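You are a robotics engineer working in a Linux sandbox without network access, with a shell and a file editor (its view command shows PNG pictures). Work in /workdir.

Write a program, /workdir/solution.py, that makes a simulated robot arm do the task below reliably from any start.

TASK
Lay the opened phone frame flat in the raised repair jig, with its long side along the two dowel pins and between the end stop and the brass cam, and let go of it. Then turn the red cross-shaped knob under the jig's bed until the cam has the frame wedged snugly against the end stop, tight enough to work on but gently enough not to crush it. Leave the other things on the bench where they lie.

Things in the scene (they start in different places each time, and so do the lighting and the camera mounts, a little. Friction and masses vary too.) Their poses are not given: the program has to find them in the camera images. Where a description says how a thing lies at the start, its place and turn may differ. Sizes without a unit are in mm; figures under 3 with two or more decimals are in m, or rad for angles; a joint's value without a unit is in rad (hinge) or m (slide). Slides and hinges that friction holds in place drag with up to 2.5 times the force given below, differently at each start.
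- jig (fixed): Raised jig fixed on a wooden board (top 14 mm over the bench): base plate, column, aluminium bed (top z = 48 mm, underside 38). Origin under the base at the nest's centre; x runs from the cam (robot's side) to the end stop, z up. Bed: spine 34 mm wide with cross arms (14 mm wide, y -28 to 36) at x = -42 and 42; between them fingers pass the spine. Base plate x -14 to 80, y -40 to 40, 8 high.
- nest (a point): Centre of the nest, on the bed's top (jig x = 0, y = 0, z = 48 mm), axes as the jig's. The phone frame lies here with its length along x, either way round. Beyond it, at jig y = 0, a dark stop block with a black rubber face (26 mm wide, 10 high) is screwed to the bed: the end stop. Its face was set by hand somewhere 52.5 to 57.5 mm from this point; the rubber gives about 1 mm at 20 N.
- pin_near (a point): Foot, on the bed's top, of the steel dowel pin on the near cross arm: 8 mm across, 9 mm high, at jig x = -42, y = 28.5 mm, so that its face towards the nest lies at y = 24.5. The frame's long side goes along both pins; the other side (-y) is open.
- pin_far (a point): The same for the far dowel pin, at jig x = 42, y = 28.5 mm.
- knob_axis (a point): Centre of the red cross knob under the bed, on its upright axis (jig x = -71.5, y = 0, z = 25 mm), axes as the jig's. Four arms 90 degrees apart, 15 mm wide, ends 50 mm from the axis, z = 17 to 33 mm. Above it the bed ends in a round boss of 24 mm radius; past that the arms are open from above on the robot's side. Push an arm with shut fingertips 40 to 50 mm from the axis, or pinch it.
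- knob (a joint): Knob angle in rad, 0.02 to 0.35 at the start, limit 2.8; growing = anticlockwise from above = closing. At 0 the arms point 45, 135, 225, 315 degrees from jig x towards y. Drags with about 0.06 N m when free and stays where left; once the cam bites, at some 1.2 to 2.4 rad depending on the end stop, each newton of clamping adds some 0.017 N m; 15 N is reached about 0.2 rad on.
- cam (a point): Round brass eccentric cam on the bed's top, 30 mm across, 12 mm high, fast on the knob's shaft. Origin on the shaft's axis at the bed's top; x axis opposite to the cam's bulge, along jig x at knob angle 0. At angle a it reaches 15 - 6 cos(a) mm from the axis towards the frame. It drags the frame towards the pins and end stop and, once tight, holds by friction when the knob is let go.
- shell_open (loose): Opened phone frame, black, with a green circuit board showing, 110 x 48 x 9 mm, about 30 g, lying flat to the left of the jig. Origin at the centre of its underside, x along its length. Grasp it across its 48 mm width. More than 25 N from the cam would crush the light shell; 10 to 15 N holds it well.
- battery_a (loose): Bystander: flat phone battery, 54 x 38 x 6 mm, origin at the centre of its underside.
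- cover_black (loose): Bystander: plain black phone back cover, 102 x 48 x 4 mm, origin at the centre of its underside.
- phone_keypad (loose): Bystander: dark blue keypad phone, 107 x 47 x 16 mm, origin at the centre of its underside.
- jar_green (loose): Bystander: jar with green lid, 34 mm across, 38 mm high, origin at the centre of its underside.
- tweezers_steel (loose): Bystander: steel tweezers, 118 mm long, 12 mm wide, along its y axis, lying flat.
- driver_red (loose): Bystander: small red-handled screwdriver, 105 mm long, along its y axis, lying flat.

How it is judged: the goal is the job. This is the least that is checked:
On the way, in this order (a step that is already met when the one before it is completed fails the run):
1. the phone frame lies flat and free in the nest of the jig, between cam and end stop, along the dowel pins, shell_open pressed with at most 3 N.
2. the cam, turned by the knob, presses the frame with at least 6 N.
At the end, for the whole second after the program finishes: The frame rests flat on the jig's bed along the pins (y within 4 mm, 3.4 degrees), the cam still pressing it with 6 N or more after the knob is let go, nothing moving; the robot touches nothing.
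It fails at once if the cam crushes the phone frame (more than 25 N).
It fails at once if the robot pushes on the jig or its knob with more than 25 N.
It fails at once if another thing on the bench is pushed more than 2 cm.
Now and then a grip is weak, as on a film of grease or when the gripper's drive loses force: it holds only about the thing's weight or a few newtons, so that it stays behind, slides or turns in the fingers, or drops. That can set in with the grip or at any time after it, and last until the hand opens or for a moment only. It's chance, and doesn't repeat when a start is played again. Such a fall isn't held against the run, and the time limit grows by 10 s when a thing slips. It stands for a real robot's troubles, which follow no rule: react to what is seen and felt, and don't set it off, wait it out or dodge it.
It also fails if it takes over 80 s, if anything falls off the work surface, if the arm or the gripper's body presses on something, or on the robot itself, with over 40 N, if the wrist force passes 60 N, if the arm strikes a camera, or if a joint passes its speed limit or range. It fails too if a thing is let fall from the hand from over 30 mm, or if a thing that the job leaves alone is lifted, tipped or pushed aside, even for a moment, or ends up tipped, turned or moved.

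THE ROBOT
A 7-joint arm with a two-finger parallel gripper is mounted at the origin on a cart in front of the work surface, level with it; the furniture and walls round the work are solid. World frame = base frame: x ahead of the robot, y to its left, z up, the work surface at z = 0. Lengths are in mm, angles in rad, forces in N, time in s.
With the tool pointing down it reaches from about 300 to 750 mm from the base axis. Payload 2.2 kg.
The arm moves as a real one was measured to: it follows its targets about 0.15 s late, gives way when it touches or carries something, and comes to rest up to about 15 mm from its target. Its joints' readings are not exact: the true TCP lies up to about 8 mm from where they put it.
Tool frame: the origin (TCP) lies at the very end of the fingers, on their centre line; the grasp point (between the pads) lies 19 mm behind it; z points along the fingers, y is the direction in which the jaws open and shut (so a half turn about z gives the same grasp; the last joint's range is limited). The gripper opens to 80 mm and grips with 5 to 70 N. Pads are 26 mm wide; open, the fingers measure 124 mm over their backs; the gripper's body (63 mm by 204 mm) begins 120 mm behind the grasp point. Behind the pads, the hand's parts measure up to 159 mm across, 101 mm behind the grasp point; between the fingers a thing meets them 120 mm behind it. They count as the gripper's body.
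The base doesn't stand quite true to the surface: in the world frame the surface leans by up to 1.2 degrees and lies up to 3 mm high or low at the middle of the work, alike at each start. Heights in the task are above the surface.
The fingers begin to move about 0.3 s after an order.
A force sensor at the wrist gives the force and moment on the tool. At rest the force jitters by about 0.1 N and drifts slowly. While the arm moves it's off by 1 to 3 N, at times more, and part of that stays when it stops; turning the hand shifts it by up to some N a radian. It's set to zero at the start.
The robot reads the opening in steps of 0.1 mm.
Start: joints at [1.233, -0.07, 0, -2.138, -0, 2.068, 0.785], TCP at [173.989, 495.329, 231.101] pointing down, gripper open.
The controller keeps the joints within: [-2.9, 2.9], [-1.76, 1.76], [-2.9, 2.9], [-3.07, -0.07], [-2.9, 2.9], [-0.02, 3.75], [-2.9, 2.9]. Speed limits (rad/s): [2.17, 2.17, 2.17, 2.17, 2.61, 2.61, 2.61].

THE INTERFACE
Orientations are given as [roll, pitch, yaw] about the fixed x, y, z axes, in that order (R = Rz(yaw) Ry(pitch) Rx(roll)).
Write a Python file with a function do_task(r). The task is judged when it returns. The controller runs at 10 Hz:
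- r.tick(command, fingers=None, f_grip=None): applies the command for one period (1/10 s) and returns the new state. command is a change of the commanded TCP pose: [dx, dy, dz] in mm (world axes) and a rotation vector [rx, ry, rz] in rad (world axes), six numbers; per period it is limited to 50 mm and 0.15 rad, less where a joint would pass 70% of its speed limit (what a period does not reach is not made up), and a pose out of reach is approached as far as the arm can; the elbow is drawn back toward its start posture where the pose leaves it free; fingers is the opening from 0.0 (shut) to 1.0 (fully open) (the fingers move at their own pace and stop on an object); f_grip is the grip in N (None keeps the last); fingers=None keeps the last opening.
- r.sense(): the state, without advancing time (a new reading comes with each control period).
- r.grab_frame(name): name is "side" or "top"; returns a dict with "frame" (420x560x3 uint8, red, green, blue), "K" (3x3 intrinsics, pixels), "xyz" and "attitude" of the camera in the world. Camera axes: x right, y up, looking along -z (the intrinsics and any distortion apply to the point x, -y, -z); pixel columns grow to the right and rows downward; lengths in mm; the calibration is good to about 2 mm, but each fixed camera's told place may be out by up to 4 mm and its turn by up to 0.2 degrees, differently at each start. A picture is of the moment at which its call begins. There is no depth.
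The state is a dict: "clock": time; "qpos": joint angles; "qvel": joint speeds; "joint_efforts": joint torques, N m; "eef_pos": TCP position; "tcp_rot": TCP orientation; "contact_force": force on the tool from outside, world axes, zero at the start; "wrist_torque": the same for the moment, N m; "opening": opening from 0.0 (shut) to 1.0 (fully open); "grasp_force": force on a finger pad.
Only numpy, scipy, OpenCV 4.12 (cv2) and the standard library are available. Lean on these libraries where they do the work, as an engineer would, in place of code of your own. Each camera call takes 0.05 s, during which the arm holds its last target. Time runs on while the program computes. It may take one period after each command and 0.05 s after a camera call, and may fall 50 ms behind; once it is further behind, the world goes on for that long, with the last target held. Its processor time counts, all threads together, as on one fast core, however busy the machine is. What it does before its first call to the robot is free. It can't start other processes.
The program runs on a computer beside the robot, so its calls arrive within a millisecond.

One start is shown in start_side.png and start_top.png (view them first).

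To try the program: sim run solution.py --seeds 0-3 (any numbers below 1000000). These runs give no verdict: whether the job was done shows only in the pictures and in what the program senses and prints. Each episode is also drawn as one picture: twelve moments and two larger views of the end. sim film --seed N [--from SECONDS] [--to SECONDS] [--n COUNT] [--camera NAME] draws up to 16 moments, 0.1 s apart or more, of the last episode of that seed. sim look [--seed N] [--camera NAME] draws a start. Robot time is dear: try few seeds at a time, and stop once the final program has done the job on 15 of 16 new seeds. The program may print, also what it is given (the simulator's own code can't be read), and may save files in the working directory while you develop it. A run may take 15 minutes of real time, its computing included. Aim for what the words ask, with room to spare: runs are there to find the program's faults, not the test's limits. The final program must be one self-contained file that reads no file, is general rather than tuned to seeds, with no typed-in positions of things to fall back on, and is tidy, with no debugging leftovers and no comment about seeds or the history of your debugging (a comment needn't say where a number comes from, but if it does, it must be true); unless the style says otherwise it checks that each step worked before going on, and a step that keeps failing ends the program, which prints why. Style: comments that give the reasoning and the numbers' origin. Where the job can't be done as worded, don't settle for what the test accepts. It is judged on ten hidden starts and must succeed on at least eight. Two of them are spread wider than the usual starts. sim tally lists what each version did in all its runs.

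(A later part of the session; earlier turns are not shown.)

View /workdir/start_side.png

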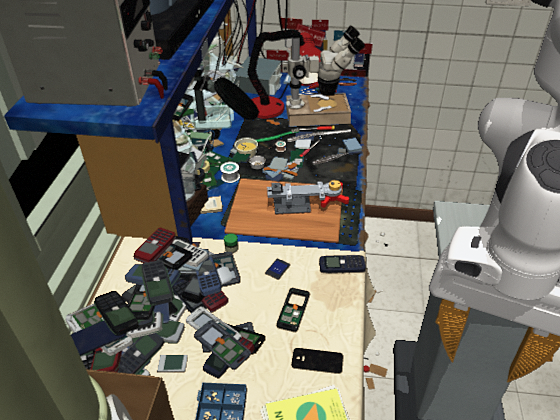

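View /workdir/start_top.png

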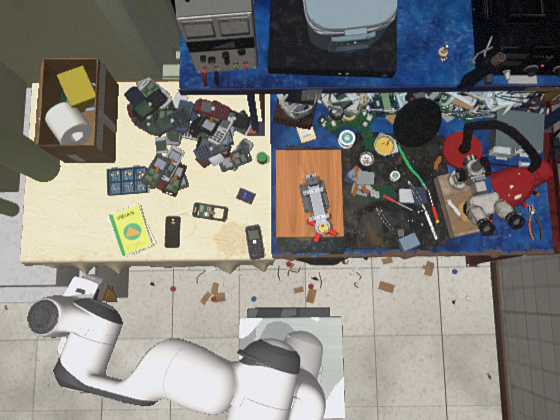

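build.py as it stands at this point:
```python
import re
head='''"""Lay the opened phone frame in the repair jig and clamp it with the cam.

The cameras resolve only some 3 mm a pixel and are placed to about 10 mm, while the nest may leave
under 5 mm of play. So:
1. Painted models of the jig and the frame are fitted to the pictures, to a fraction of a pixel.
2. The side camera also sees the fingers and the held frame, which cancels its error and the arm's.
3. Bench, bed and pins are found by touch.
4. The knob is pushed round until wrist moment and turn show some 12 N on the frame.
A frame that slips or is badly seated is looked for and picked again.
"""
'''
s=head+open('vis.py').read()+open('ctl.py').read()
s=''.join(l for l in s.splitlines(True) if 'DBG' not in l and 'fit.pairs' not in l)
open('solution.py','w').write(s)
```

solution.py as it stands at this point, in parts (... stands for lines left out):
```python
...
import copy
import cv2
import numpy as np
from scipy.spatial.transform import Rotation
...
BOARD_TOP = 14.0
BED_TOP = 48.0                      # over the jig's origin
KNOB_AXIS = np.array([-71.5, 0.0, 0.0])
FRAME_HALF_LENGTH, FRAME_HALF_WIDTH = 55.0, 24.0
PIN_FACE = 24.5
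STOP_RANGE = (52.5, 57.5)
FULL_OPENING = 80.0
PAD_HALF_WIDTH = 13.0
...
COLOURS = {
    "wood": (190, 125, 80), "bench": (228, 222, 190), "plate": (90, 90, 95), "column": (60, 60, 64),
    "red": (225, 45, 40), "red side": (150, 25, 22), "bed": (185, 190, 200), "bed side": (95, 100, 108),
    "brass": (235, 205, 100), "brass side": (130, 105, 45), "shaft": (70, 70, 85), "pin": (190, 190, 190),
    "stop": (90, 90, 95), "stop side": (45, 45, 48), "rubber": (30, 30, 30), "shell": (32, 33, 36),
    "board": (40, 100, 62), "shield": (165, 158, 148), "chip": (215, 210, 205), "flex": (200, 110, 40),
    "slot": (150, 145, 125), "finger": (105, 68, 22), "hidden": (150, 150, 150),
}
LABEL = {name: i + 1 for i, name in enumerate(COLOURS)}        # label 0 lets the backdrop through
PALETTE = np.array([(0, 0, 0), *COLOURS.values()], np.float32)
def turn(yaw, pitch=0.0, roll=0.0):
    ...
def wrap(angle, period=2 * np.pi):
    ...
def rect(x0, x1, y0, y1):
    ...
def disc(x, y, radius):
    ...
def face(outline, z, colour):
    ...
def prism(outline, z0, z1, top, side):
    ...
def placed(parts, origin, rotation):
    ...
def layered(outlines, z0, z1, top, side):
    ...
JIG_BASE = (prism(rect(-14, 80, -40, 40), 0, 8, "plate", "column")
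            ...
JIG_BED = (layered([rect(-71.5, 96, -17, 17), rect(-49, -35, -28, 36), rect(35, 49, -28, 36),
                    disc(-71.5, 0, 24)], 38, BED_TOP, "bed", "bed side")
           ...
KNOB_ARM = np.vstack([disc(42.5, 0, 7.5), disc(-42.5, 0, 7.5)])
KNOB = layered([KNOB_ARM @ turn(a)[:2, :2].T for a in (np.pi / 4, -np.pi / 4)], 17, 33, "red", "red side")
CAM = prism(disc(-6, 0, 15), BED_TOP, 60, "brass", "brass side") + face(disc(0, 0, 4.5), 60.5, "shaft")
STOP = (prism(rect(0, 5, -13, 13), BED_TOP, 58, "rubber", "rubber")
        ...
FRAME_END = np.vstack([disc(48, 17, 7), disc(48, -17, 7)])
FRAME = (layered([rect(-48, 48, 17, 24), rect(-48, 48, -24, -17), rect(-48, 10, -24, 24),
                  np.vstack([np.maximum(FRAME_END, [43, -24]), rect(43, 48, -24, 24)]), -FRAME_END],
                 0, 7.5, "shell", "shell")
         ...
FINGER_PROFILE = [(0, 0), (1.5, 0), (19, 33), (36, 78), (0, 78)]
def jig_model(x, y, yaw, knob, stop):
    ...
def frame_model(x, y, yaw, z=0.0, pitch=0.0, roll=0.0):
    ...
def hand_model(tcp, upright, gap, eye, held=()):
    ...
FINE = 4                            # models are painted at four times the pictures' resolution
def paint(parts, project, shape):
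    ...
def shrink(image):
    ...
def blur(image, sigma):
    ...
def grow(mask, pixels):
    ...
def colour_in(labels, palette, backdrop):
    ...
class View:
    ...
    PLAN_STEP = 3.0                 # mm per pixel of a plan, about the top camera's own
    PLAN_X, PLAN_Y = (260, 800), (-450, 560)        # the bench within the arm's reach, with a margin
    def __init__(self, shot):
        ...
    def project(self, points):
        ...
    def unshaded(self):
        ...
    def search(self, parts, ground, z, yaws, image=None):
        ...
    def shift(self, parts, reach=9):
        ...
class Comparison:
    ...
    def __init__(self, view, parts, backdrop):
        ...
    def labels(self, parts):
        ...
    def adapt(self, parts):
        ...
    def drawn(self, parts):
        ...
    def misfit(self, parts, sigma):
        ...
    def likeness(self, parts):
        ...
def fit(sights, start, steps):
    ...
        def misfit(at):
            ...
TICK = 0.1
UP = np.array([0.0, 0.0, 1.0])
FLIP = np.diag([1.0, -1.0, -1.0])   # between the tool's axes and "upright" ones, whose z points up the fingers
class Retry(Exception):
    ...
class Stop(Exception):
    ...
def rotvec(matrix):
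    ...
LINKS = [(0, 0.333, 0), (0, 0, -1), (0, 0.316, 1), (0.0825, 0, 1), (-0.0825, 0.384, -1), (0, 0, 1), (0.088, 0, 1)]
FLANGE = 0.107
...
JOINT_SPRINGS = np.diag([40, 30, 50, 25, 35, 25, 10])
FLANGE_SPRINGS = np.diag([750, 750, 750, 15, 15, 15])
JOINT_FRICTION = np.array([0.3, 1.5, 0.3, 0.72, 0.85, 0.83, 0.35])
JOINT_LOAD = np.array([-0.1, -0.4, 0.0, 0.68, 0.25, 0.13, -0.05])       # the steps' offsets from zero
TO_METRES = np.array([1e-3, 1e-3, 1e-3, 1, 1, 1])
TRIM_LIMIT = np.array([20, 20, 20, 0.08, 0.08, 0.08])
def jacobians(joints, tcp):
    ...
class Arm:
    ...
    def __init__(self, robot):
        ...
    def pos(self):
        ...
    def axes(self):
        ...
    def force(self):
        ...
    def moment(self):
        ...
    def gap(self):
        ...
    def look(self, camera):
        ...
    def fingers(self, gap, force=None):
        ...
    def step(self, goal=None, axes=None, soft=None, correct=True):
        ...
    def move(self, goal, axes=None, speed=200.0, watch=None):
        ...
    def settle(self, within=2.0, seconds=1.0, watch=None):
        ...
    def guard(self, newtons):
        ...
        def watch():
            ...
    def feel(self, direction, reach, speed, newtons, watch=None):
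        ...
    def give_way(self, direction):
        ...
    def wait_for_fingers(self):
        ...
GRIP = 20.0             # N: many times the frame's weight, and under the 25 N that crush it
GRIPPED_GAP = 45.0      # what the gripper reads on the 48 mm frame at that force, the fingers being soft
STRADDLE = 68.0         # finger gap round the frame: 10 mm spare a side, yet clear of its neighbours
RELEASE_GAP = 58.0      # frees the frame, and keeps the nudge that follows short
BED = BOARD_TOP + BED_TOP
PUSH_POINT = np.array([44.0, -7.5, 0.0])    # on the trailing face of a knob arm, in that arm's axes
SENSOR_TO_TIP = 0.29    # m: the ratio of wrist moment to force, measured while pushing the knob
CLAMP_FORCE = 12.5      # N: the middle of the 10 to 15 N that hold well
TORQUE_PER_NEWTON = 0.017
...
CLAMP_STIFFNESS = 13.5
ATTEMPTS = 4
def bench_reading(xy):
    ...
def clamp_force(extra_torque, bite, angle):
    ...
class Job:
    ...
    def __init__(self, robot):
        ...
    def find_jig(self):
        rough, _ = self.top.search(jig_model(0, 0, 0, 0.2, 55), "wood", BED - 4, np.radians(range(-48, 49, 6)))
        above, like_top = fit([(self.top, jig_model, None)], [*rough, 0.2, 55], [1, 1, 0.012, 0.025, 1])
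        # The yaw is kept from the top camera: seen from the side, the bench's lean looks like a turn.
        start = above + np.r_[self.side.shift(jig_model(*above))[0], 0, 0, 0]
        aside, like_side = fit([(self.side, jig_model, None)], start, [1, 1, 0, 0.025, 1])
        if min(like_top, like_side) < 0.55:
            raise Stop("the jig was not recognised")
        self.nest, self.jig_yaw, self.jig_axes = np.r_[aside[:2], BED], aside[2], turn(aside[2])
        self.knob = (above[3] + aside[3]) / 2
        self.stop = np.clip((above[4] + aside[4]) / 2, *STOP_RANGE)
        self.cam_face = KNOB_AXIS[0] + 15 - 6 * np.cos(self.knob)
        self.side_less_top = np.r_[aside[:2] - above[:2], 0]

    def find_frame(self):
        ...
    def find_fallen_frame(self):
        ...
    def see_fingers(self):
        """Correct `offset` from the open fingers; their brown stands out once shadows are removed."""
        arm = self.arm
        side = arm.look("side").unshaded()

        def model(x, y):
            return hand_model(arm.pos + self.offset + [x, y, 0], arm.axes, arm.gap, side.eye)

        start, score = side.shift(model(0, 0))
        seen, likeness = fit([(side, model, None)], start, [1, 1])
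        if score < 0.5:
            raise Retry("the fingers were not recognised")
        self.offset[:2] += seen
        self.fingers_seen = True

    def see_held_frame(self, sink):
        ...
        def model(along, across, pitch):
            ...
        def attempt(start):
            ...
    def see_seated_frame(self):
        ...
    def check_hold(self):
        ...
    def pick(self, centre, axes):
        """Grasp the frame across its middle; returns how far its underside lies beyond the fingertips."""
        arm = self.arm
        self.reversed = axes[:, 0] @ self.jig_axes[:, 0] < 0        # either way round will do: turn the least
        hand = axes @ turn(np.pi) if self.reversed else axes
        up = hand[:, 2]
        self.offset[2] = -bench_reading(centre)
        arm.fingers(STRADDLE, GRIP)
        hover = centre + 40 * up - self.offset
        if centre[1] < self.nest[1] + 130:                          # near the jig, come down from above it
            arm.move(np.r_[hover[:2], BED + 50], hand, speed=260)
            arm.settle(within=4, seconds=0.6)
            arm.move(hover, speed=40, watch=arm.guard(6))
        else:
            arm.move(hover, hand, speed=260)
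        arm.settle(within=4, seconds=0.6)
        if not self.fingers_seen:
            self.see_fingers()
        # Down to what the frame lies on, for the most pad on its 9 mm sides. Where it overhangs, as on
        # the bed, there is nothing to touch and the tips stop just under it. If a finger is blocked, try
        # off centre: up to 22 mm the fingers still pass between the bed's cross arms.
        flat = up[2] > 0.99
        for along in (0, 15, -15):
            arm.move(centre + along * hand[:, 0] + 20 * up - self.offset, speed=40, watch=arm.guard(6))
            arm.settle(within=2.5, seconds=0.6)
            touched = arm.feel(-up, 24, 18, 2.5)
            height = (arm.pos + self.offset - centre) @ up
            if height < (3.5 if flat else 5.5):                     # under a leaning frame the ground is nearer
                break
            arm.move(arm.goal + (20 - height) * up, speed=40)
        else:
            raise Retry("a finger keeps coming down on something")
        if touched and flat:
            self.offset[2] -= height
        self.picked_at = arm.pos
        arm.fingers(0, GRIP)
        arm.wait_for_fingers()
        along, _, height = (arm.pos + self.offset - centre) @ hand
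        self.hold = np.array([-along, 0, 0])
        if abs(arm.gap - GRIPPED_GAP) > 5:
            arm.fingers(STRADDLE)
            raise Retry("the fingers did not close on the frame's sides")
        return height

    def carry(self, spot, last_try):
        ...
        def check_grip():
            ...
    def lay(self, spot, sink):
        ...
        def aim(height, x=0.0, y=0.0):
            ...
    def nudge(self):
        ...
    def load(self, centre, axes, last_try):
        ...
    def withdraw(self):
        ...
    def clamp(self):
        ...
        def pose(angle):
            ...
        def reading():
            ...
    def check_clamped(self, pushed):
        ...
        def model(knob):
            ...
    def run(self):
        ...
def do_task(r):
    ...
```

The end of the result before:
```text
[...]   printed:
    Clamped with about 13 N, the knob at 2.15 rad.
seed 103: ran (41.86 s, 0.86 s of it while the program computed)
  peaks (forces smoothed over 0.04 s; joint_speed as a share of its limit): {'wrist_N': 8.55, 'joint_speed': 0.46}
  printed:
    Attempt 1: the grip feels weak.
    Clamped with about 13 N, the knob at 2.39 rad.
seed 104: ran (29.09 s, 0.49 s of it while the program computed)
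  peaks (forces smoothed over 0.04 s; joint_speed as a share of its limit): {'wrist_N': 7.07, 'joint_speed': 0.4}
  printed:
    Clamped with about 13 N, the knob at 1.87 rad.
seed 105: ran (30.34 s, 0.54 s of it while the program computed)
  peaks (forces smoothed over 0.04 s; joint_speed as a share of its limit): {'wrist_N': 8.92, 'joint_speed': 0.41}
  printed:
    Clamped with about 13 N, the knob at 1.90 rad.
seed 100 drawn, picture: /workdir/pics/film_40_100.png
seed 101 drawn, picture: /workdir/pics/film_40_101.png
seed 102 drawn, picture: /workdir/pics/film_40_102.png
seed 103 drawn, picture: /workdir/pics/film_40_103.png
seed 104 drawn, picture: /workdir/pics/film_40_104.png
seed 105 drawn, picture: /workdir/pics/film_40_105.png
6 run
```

```bash
cd /workdir; python3 - <<'E'
def rep(s,a,b):
    assert s.count(a)==1,(s.count(a),a); return s.replace(a,b)
s=open('ctl.py').read()
s=rep(s,"        self.reversed = axes[:, 0] @ self.jig_axes[:, 0] < 0        # either way round will do: turn the least\n",
"        # Either way round will do. Facing ahead keeps joint 7 well in range and every swing under a half turn.\n        self.reversed = axes[0, 0] < 0\n")
s=rep(s,"if score < 0.5:","if min(score, likeness) < 0.5:")
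s=rep(s,"seen from the side, the bench's lean looks like a turn.","seen from the side, any lean of the bench looks like a turn.")
open('ctl.py','w').write(s)
E
python3 build.py; sim run solution.py --seeds 200-207
```

View /workdir/pics/film_40_103.png

```text
seed 200: ran (30.69 s, 0.39 s of it while the program computed)
  peaks (forces smoothed over 0.04 s; joint_speed as a share of its limit): {'wrist_N': 7.56, 'joint_speed': 0.69}
  printed:
    Clamped with about 13 N, the knob at 2.05 rad.
seed 201: ran (31.22 s, 0.32 s of it while the program computed)
  peaks (forces smoothed over 0.04 s; joint_speed as a share of its limit): {'wrist_N': 8.25, 'joint_speed': 0.42}
  printed:
    Clamped with about 13 N, the knob at 2.14 rad.
seed 202: ran (29.19 s, 0.39 s of it while the program computed)
  peaks (forces smoothed over 0.04 s; joint_speed as a share of its limit): {'wrist_N': 8.19, 'joint_speed': 0.47}
  printed:
    Clamped with about 13 N, the knob at 1.79 rad.
seed 203: ran (39.37 s, 0.97 s of it while the program computed)
  peaks (forces smoothed over 0.04 s; joint_speed as a share of its limit): {'wrist_N': 8.45, 'joint_speed': 0.37}
  printed:
    Attempt 1: the grip feels weak.
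    Clamped with about 13 N, the knob at 1.79 rad.
seed 204: ran (29.27 s, 0.47 s of it while the program computed)
  peaks (forces smoothed over 0.04 s; joint_speed as a share of its limit): {'wrist_N': 7.53, 'joint_speed': 0.39}
  printed:
    Clamped with about 13 N, the knob at 1.55 rad.
seed 205: ran (29.96 s, 0.46 s of it while the program computed)
  peaks (forces smoothed over 0.04 s; joint_speed as a share of its limit): {'wrist_N': 6.98, 'joint_speed': 0.34}
  printed:
    Clamped with about 13 N, the knob at 1.92 rad.
seed 206: ran (31.23 s, 0.63 s of it while the program computed)
  peaks (forces smoothed over 0.04 s; joint_speed as a share of its limit): {'wrist_N': 7.68, 'joint_speed': 0.42}
  printed:
    Clamped with about 13 N, the knob at 2.32 rad.
seed 207: ran (31.49 s, 0.49 s of it while the program computed)
  peaks (forces smoothed over 0.04 s; joint_speed as a share of its limit): {'wrist_N': 8.87, 'joint_speed': 0.39}
  printed:
    Clamped with about 13 N, the knob at 2.25 rad.
seed 200 drawn, picture: /workdir/pics/film_48_200.png
seed 201 drawn, picture: /workdir/pics/film_48_201.png
seed 202 drawn, picture: /workdir/pics/film_48_202.png
seed 203 drawn, picture: /workdir/pics/film_48_203.png
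seed 204 drawn, picture: /workdir/pics/film_48_204.png
seed 205 drawn, picture: /workdir/pics/film_48_205.png
seed 206 drawn, picture: /workdir/pics/film_48_206.png
seed 207 drawn, picture: /workdir/pics/film_48_207.png
8 run
```

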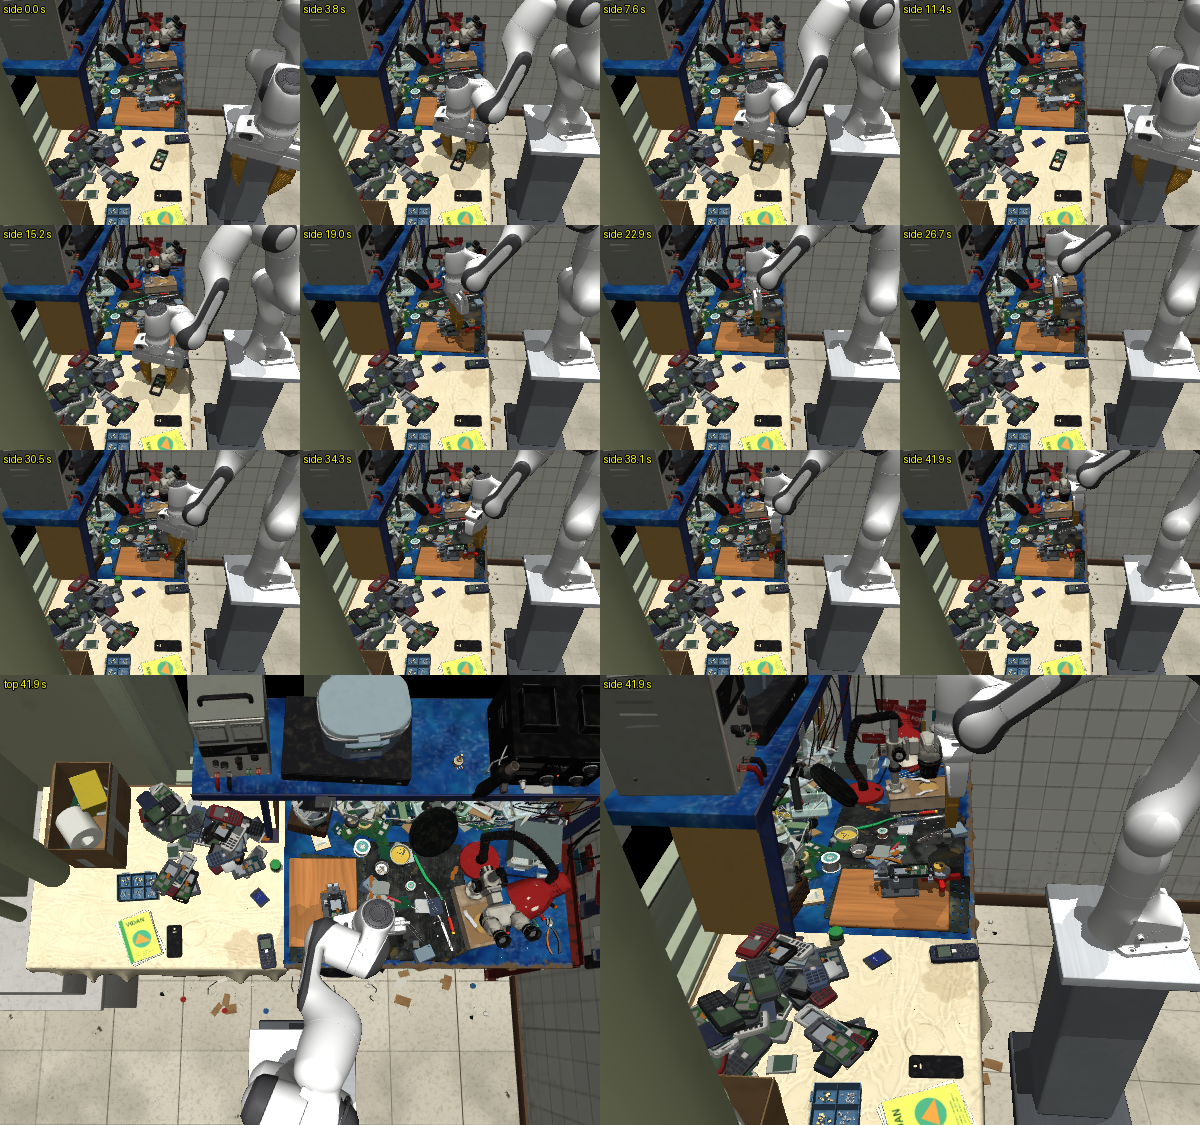

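```bash
cd /workdir; sim run solution.py --seeds 208-215 | grep -v drawn; python3 - <<'E'
import cv2,glob,numpy as np
T=[]
for s in range(200,216):
    im=cv2.imread(glob.glob(f'pics/film_*_{s}.png')[0]); 
    a=im[0:225,0:300].astype(int); b=im[450:675,900:1200].astype(int)
    d=np.clip(np.abs(a-b)*2,0,255).astype(np.uint8)[70:225,90:215]
    e=cv2.resize(im[675+150:675+290,600+215:600+405],None,fx=1.8,fy=1.8,interpolation=cv2.INTER_CUBIC)
    d=cv2.resize(d,(int(125*252/155),252)); t=np.hstack([e,d]); cv2.putText(t,str(s),(4,18),0,.6,(0,255,255),2); T.append(t)
cv2.imwrite('z.png',np.vstack([np.hstack(T[i:i+4]) for i in range(0,16,4)]))
E
sim tally | tail -25; grep -n -i 'seed\|DBG\|debug' solution.py
```

View /workdir/z.png

```text
seed 208: ran (31.77 s, 0.97 s of it while the program computed)
  peaks (forces smoothed over 0.04 s; joint_speed as a share of its limit): {'wrist_N': 9.89, 'joint_speed': 0.44}
  printed:
    Clamped with about 13 N, the knob at 2.38 rad.
seed 209: ran (28.37 s, 0.47 s of it while the program computed)
  peaks (forces smoothed over 0.04 s; joint_speed as a share of its limit): {'wrist_N': 8.68, 'joint_speed': 0.4}
  printed:
    Clamped with about 13 N, the knob at 1.69 rad.
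seed 210: ran (29.17 s, 0.47 s of it while the program computed)
  peaks (forces smoothed over 0.04 s; joint_speed as a share of its limit): {'wrist_N': 7.28, 'joint_speed': 0.44}
  printed:
    Clamped with about 13 N, the knob at 1.58 rad.
seed 211: ran (29.87 s, 0.47 s of it while the program computed)
  peaks (forces smoothed over 0.04 s; joint_speed as a share of its limit): {'wrist_N': 8.05, 'joint_speed': 0.45}
  printed:
    Clamped with about 13 N, the knob at 1.85 rad.
seed 212: ran (28.93 s, 0.53 s of it while the program computed)
  peaks (forces smoothed over 0.04 s; joint_speed as a share of its limit): {'wrist_N': 7.53, 'joint_speed': 0.57}
  printed:
    Clamped with about 13 N, the knob at 1.75 rad.
seed 213: ran (39.78 s, 0.88 s of it while the program computed)
  peaks (forces smoothed over 0.04 s; joint_speed as a share of its limit): {'wrist_N': 7.74, 'joint_speed': 0.4}
  printed:
    Attempt 1: the grip feels weak.
    Clamped with about 13 N, the knob at 1.92 rad.
seed 214: ran (30.53 s, 0.53 s of it while the program computed)
  peaks (forces smoothed over 0.04 s; joint_speed as a share of its limit): {'wrist_N': 8.41, 'joint_speed': 0.36}
  printed:
    Clamped with about 13 N, the knob at 1.93 rad.
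seed 215: ran (30.64 s, 0.44 s of it while the program computed)
  peaks (forces smoothed over 0.04 s; joint_speed as a share of its limit): {'wrist_N': 8.75, 'joint_speed': 0.52}
  printed:
    Clamped with about 13 N, the knob at 2.02 rad.
8 run
versions 1-3: 15 runs
version 4, dev.py: 1 runs, on seeds 0; peak wrist force 7 N, highest fall 0 mm, largest shift of a thing to be left alone 0 mm
version 5, dev.py: 4 runs, on seeds 1-4; peak wrist force 10 N, highest fall 2 mm, largest shift of a thing to be left alone 0 mm
version 6, dev.py: 2 runs, on seeds 2,4; peak wrist force 9 N, highest fall 0 mm, largest shift of a thing to be left alone 0 mm
version 7, dev.py: 6 runs, on seeds 5-10; peak wrist force 9 N, highest fall 0 mm, largest shift of a thing to be left alone 0 mm
version 8, drop1.py: 1 runs, on seeds 11; peak wrist force 6 N, highest fall 53 mm, largest shift of a thing to be left alone 0 mm
version 9, drop2.py: 1 runs, on seeds 12; peak wrist force 5 N, highest fall 13 mm, largest shift of a thing to be left alone 0 mm
version 10, drop3.py: 1 runs, on seeds 13; peak wrist force 8 N, highest fall 25 mm, largest shift of a thing to be left alone 0 mm
version 11, drop4.py: 1 runs, on seeds 14; peak wrist force 8 N, highest fall 6 mm, largest shift of a thing to be left alone 0 mm
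version 12, drop1.py: 1 runs, on seeds 11; peak wrist force 8 N, highest fall 53 mm, largest shift of a thing to be left alone 0 mm
version 13, drop2.py: 1 runs, on seeds 15; peak wrist force 9 N, highest fall 2 mm, largest shift of a thing to be left alone 0 mm
version 14, solution.py: 6 runs, on seeds 100-105; peak wrist force 9 N, highest fall 0 mm, largest shift of a thing to be left alone 0 mm
version 15, solution.py as it stands: 16 runs, on seeds 200-215; peak wrist force 10 N, highest fall 0 mm, largest shift of a thing to be left alone 0 mm
```

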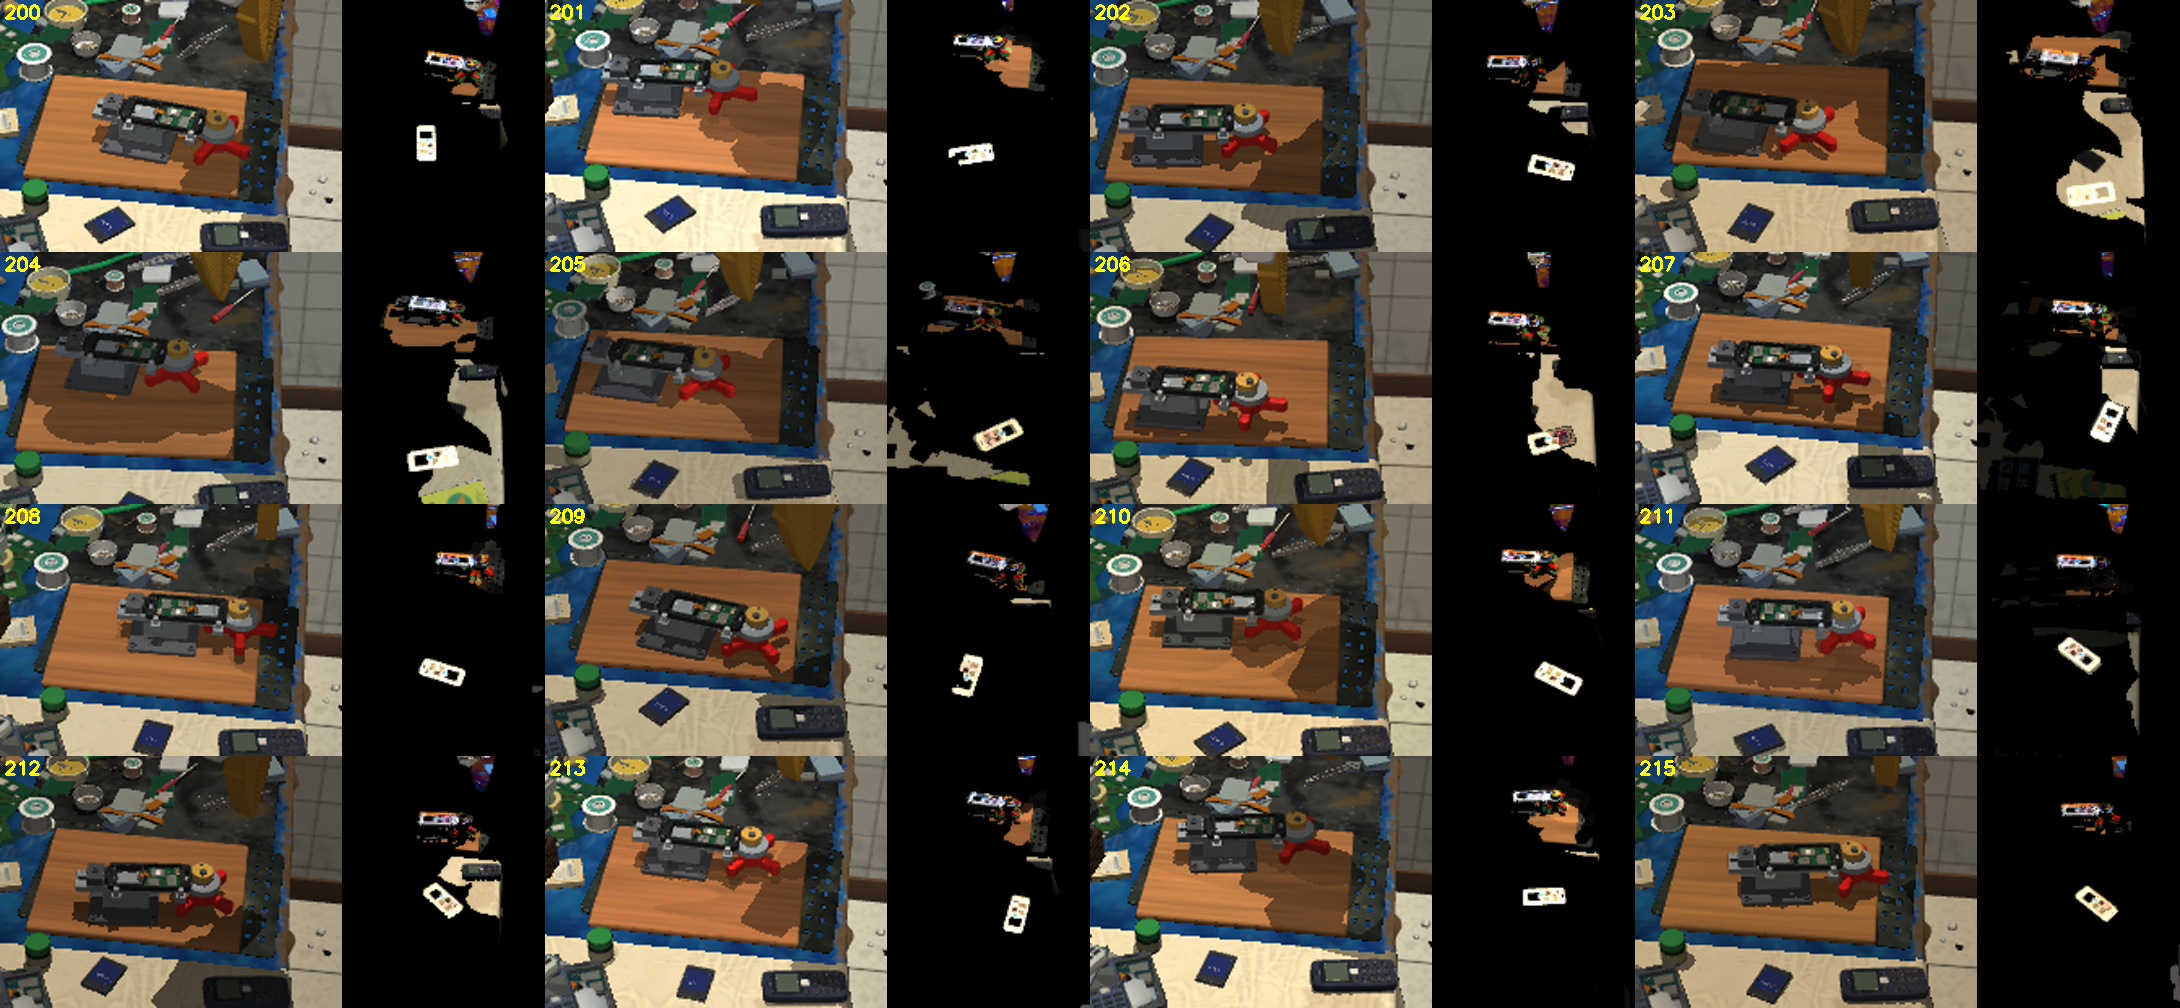

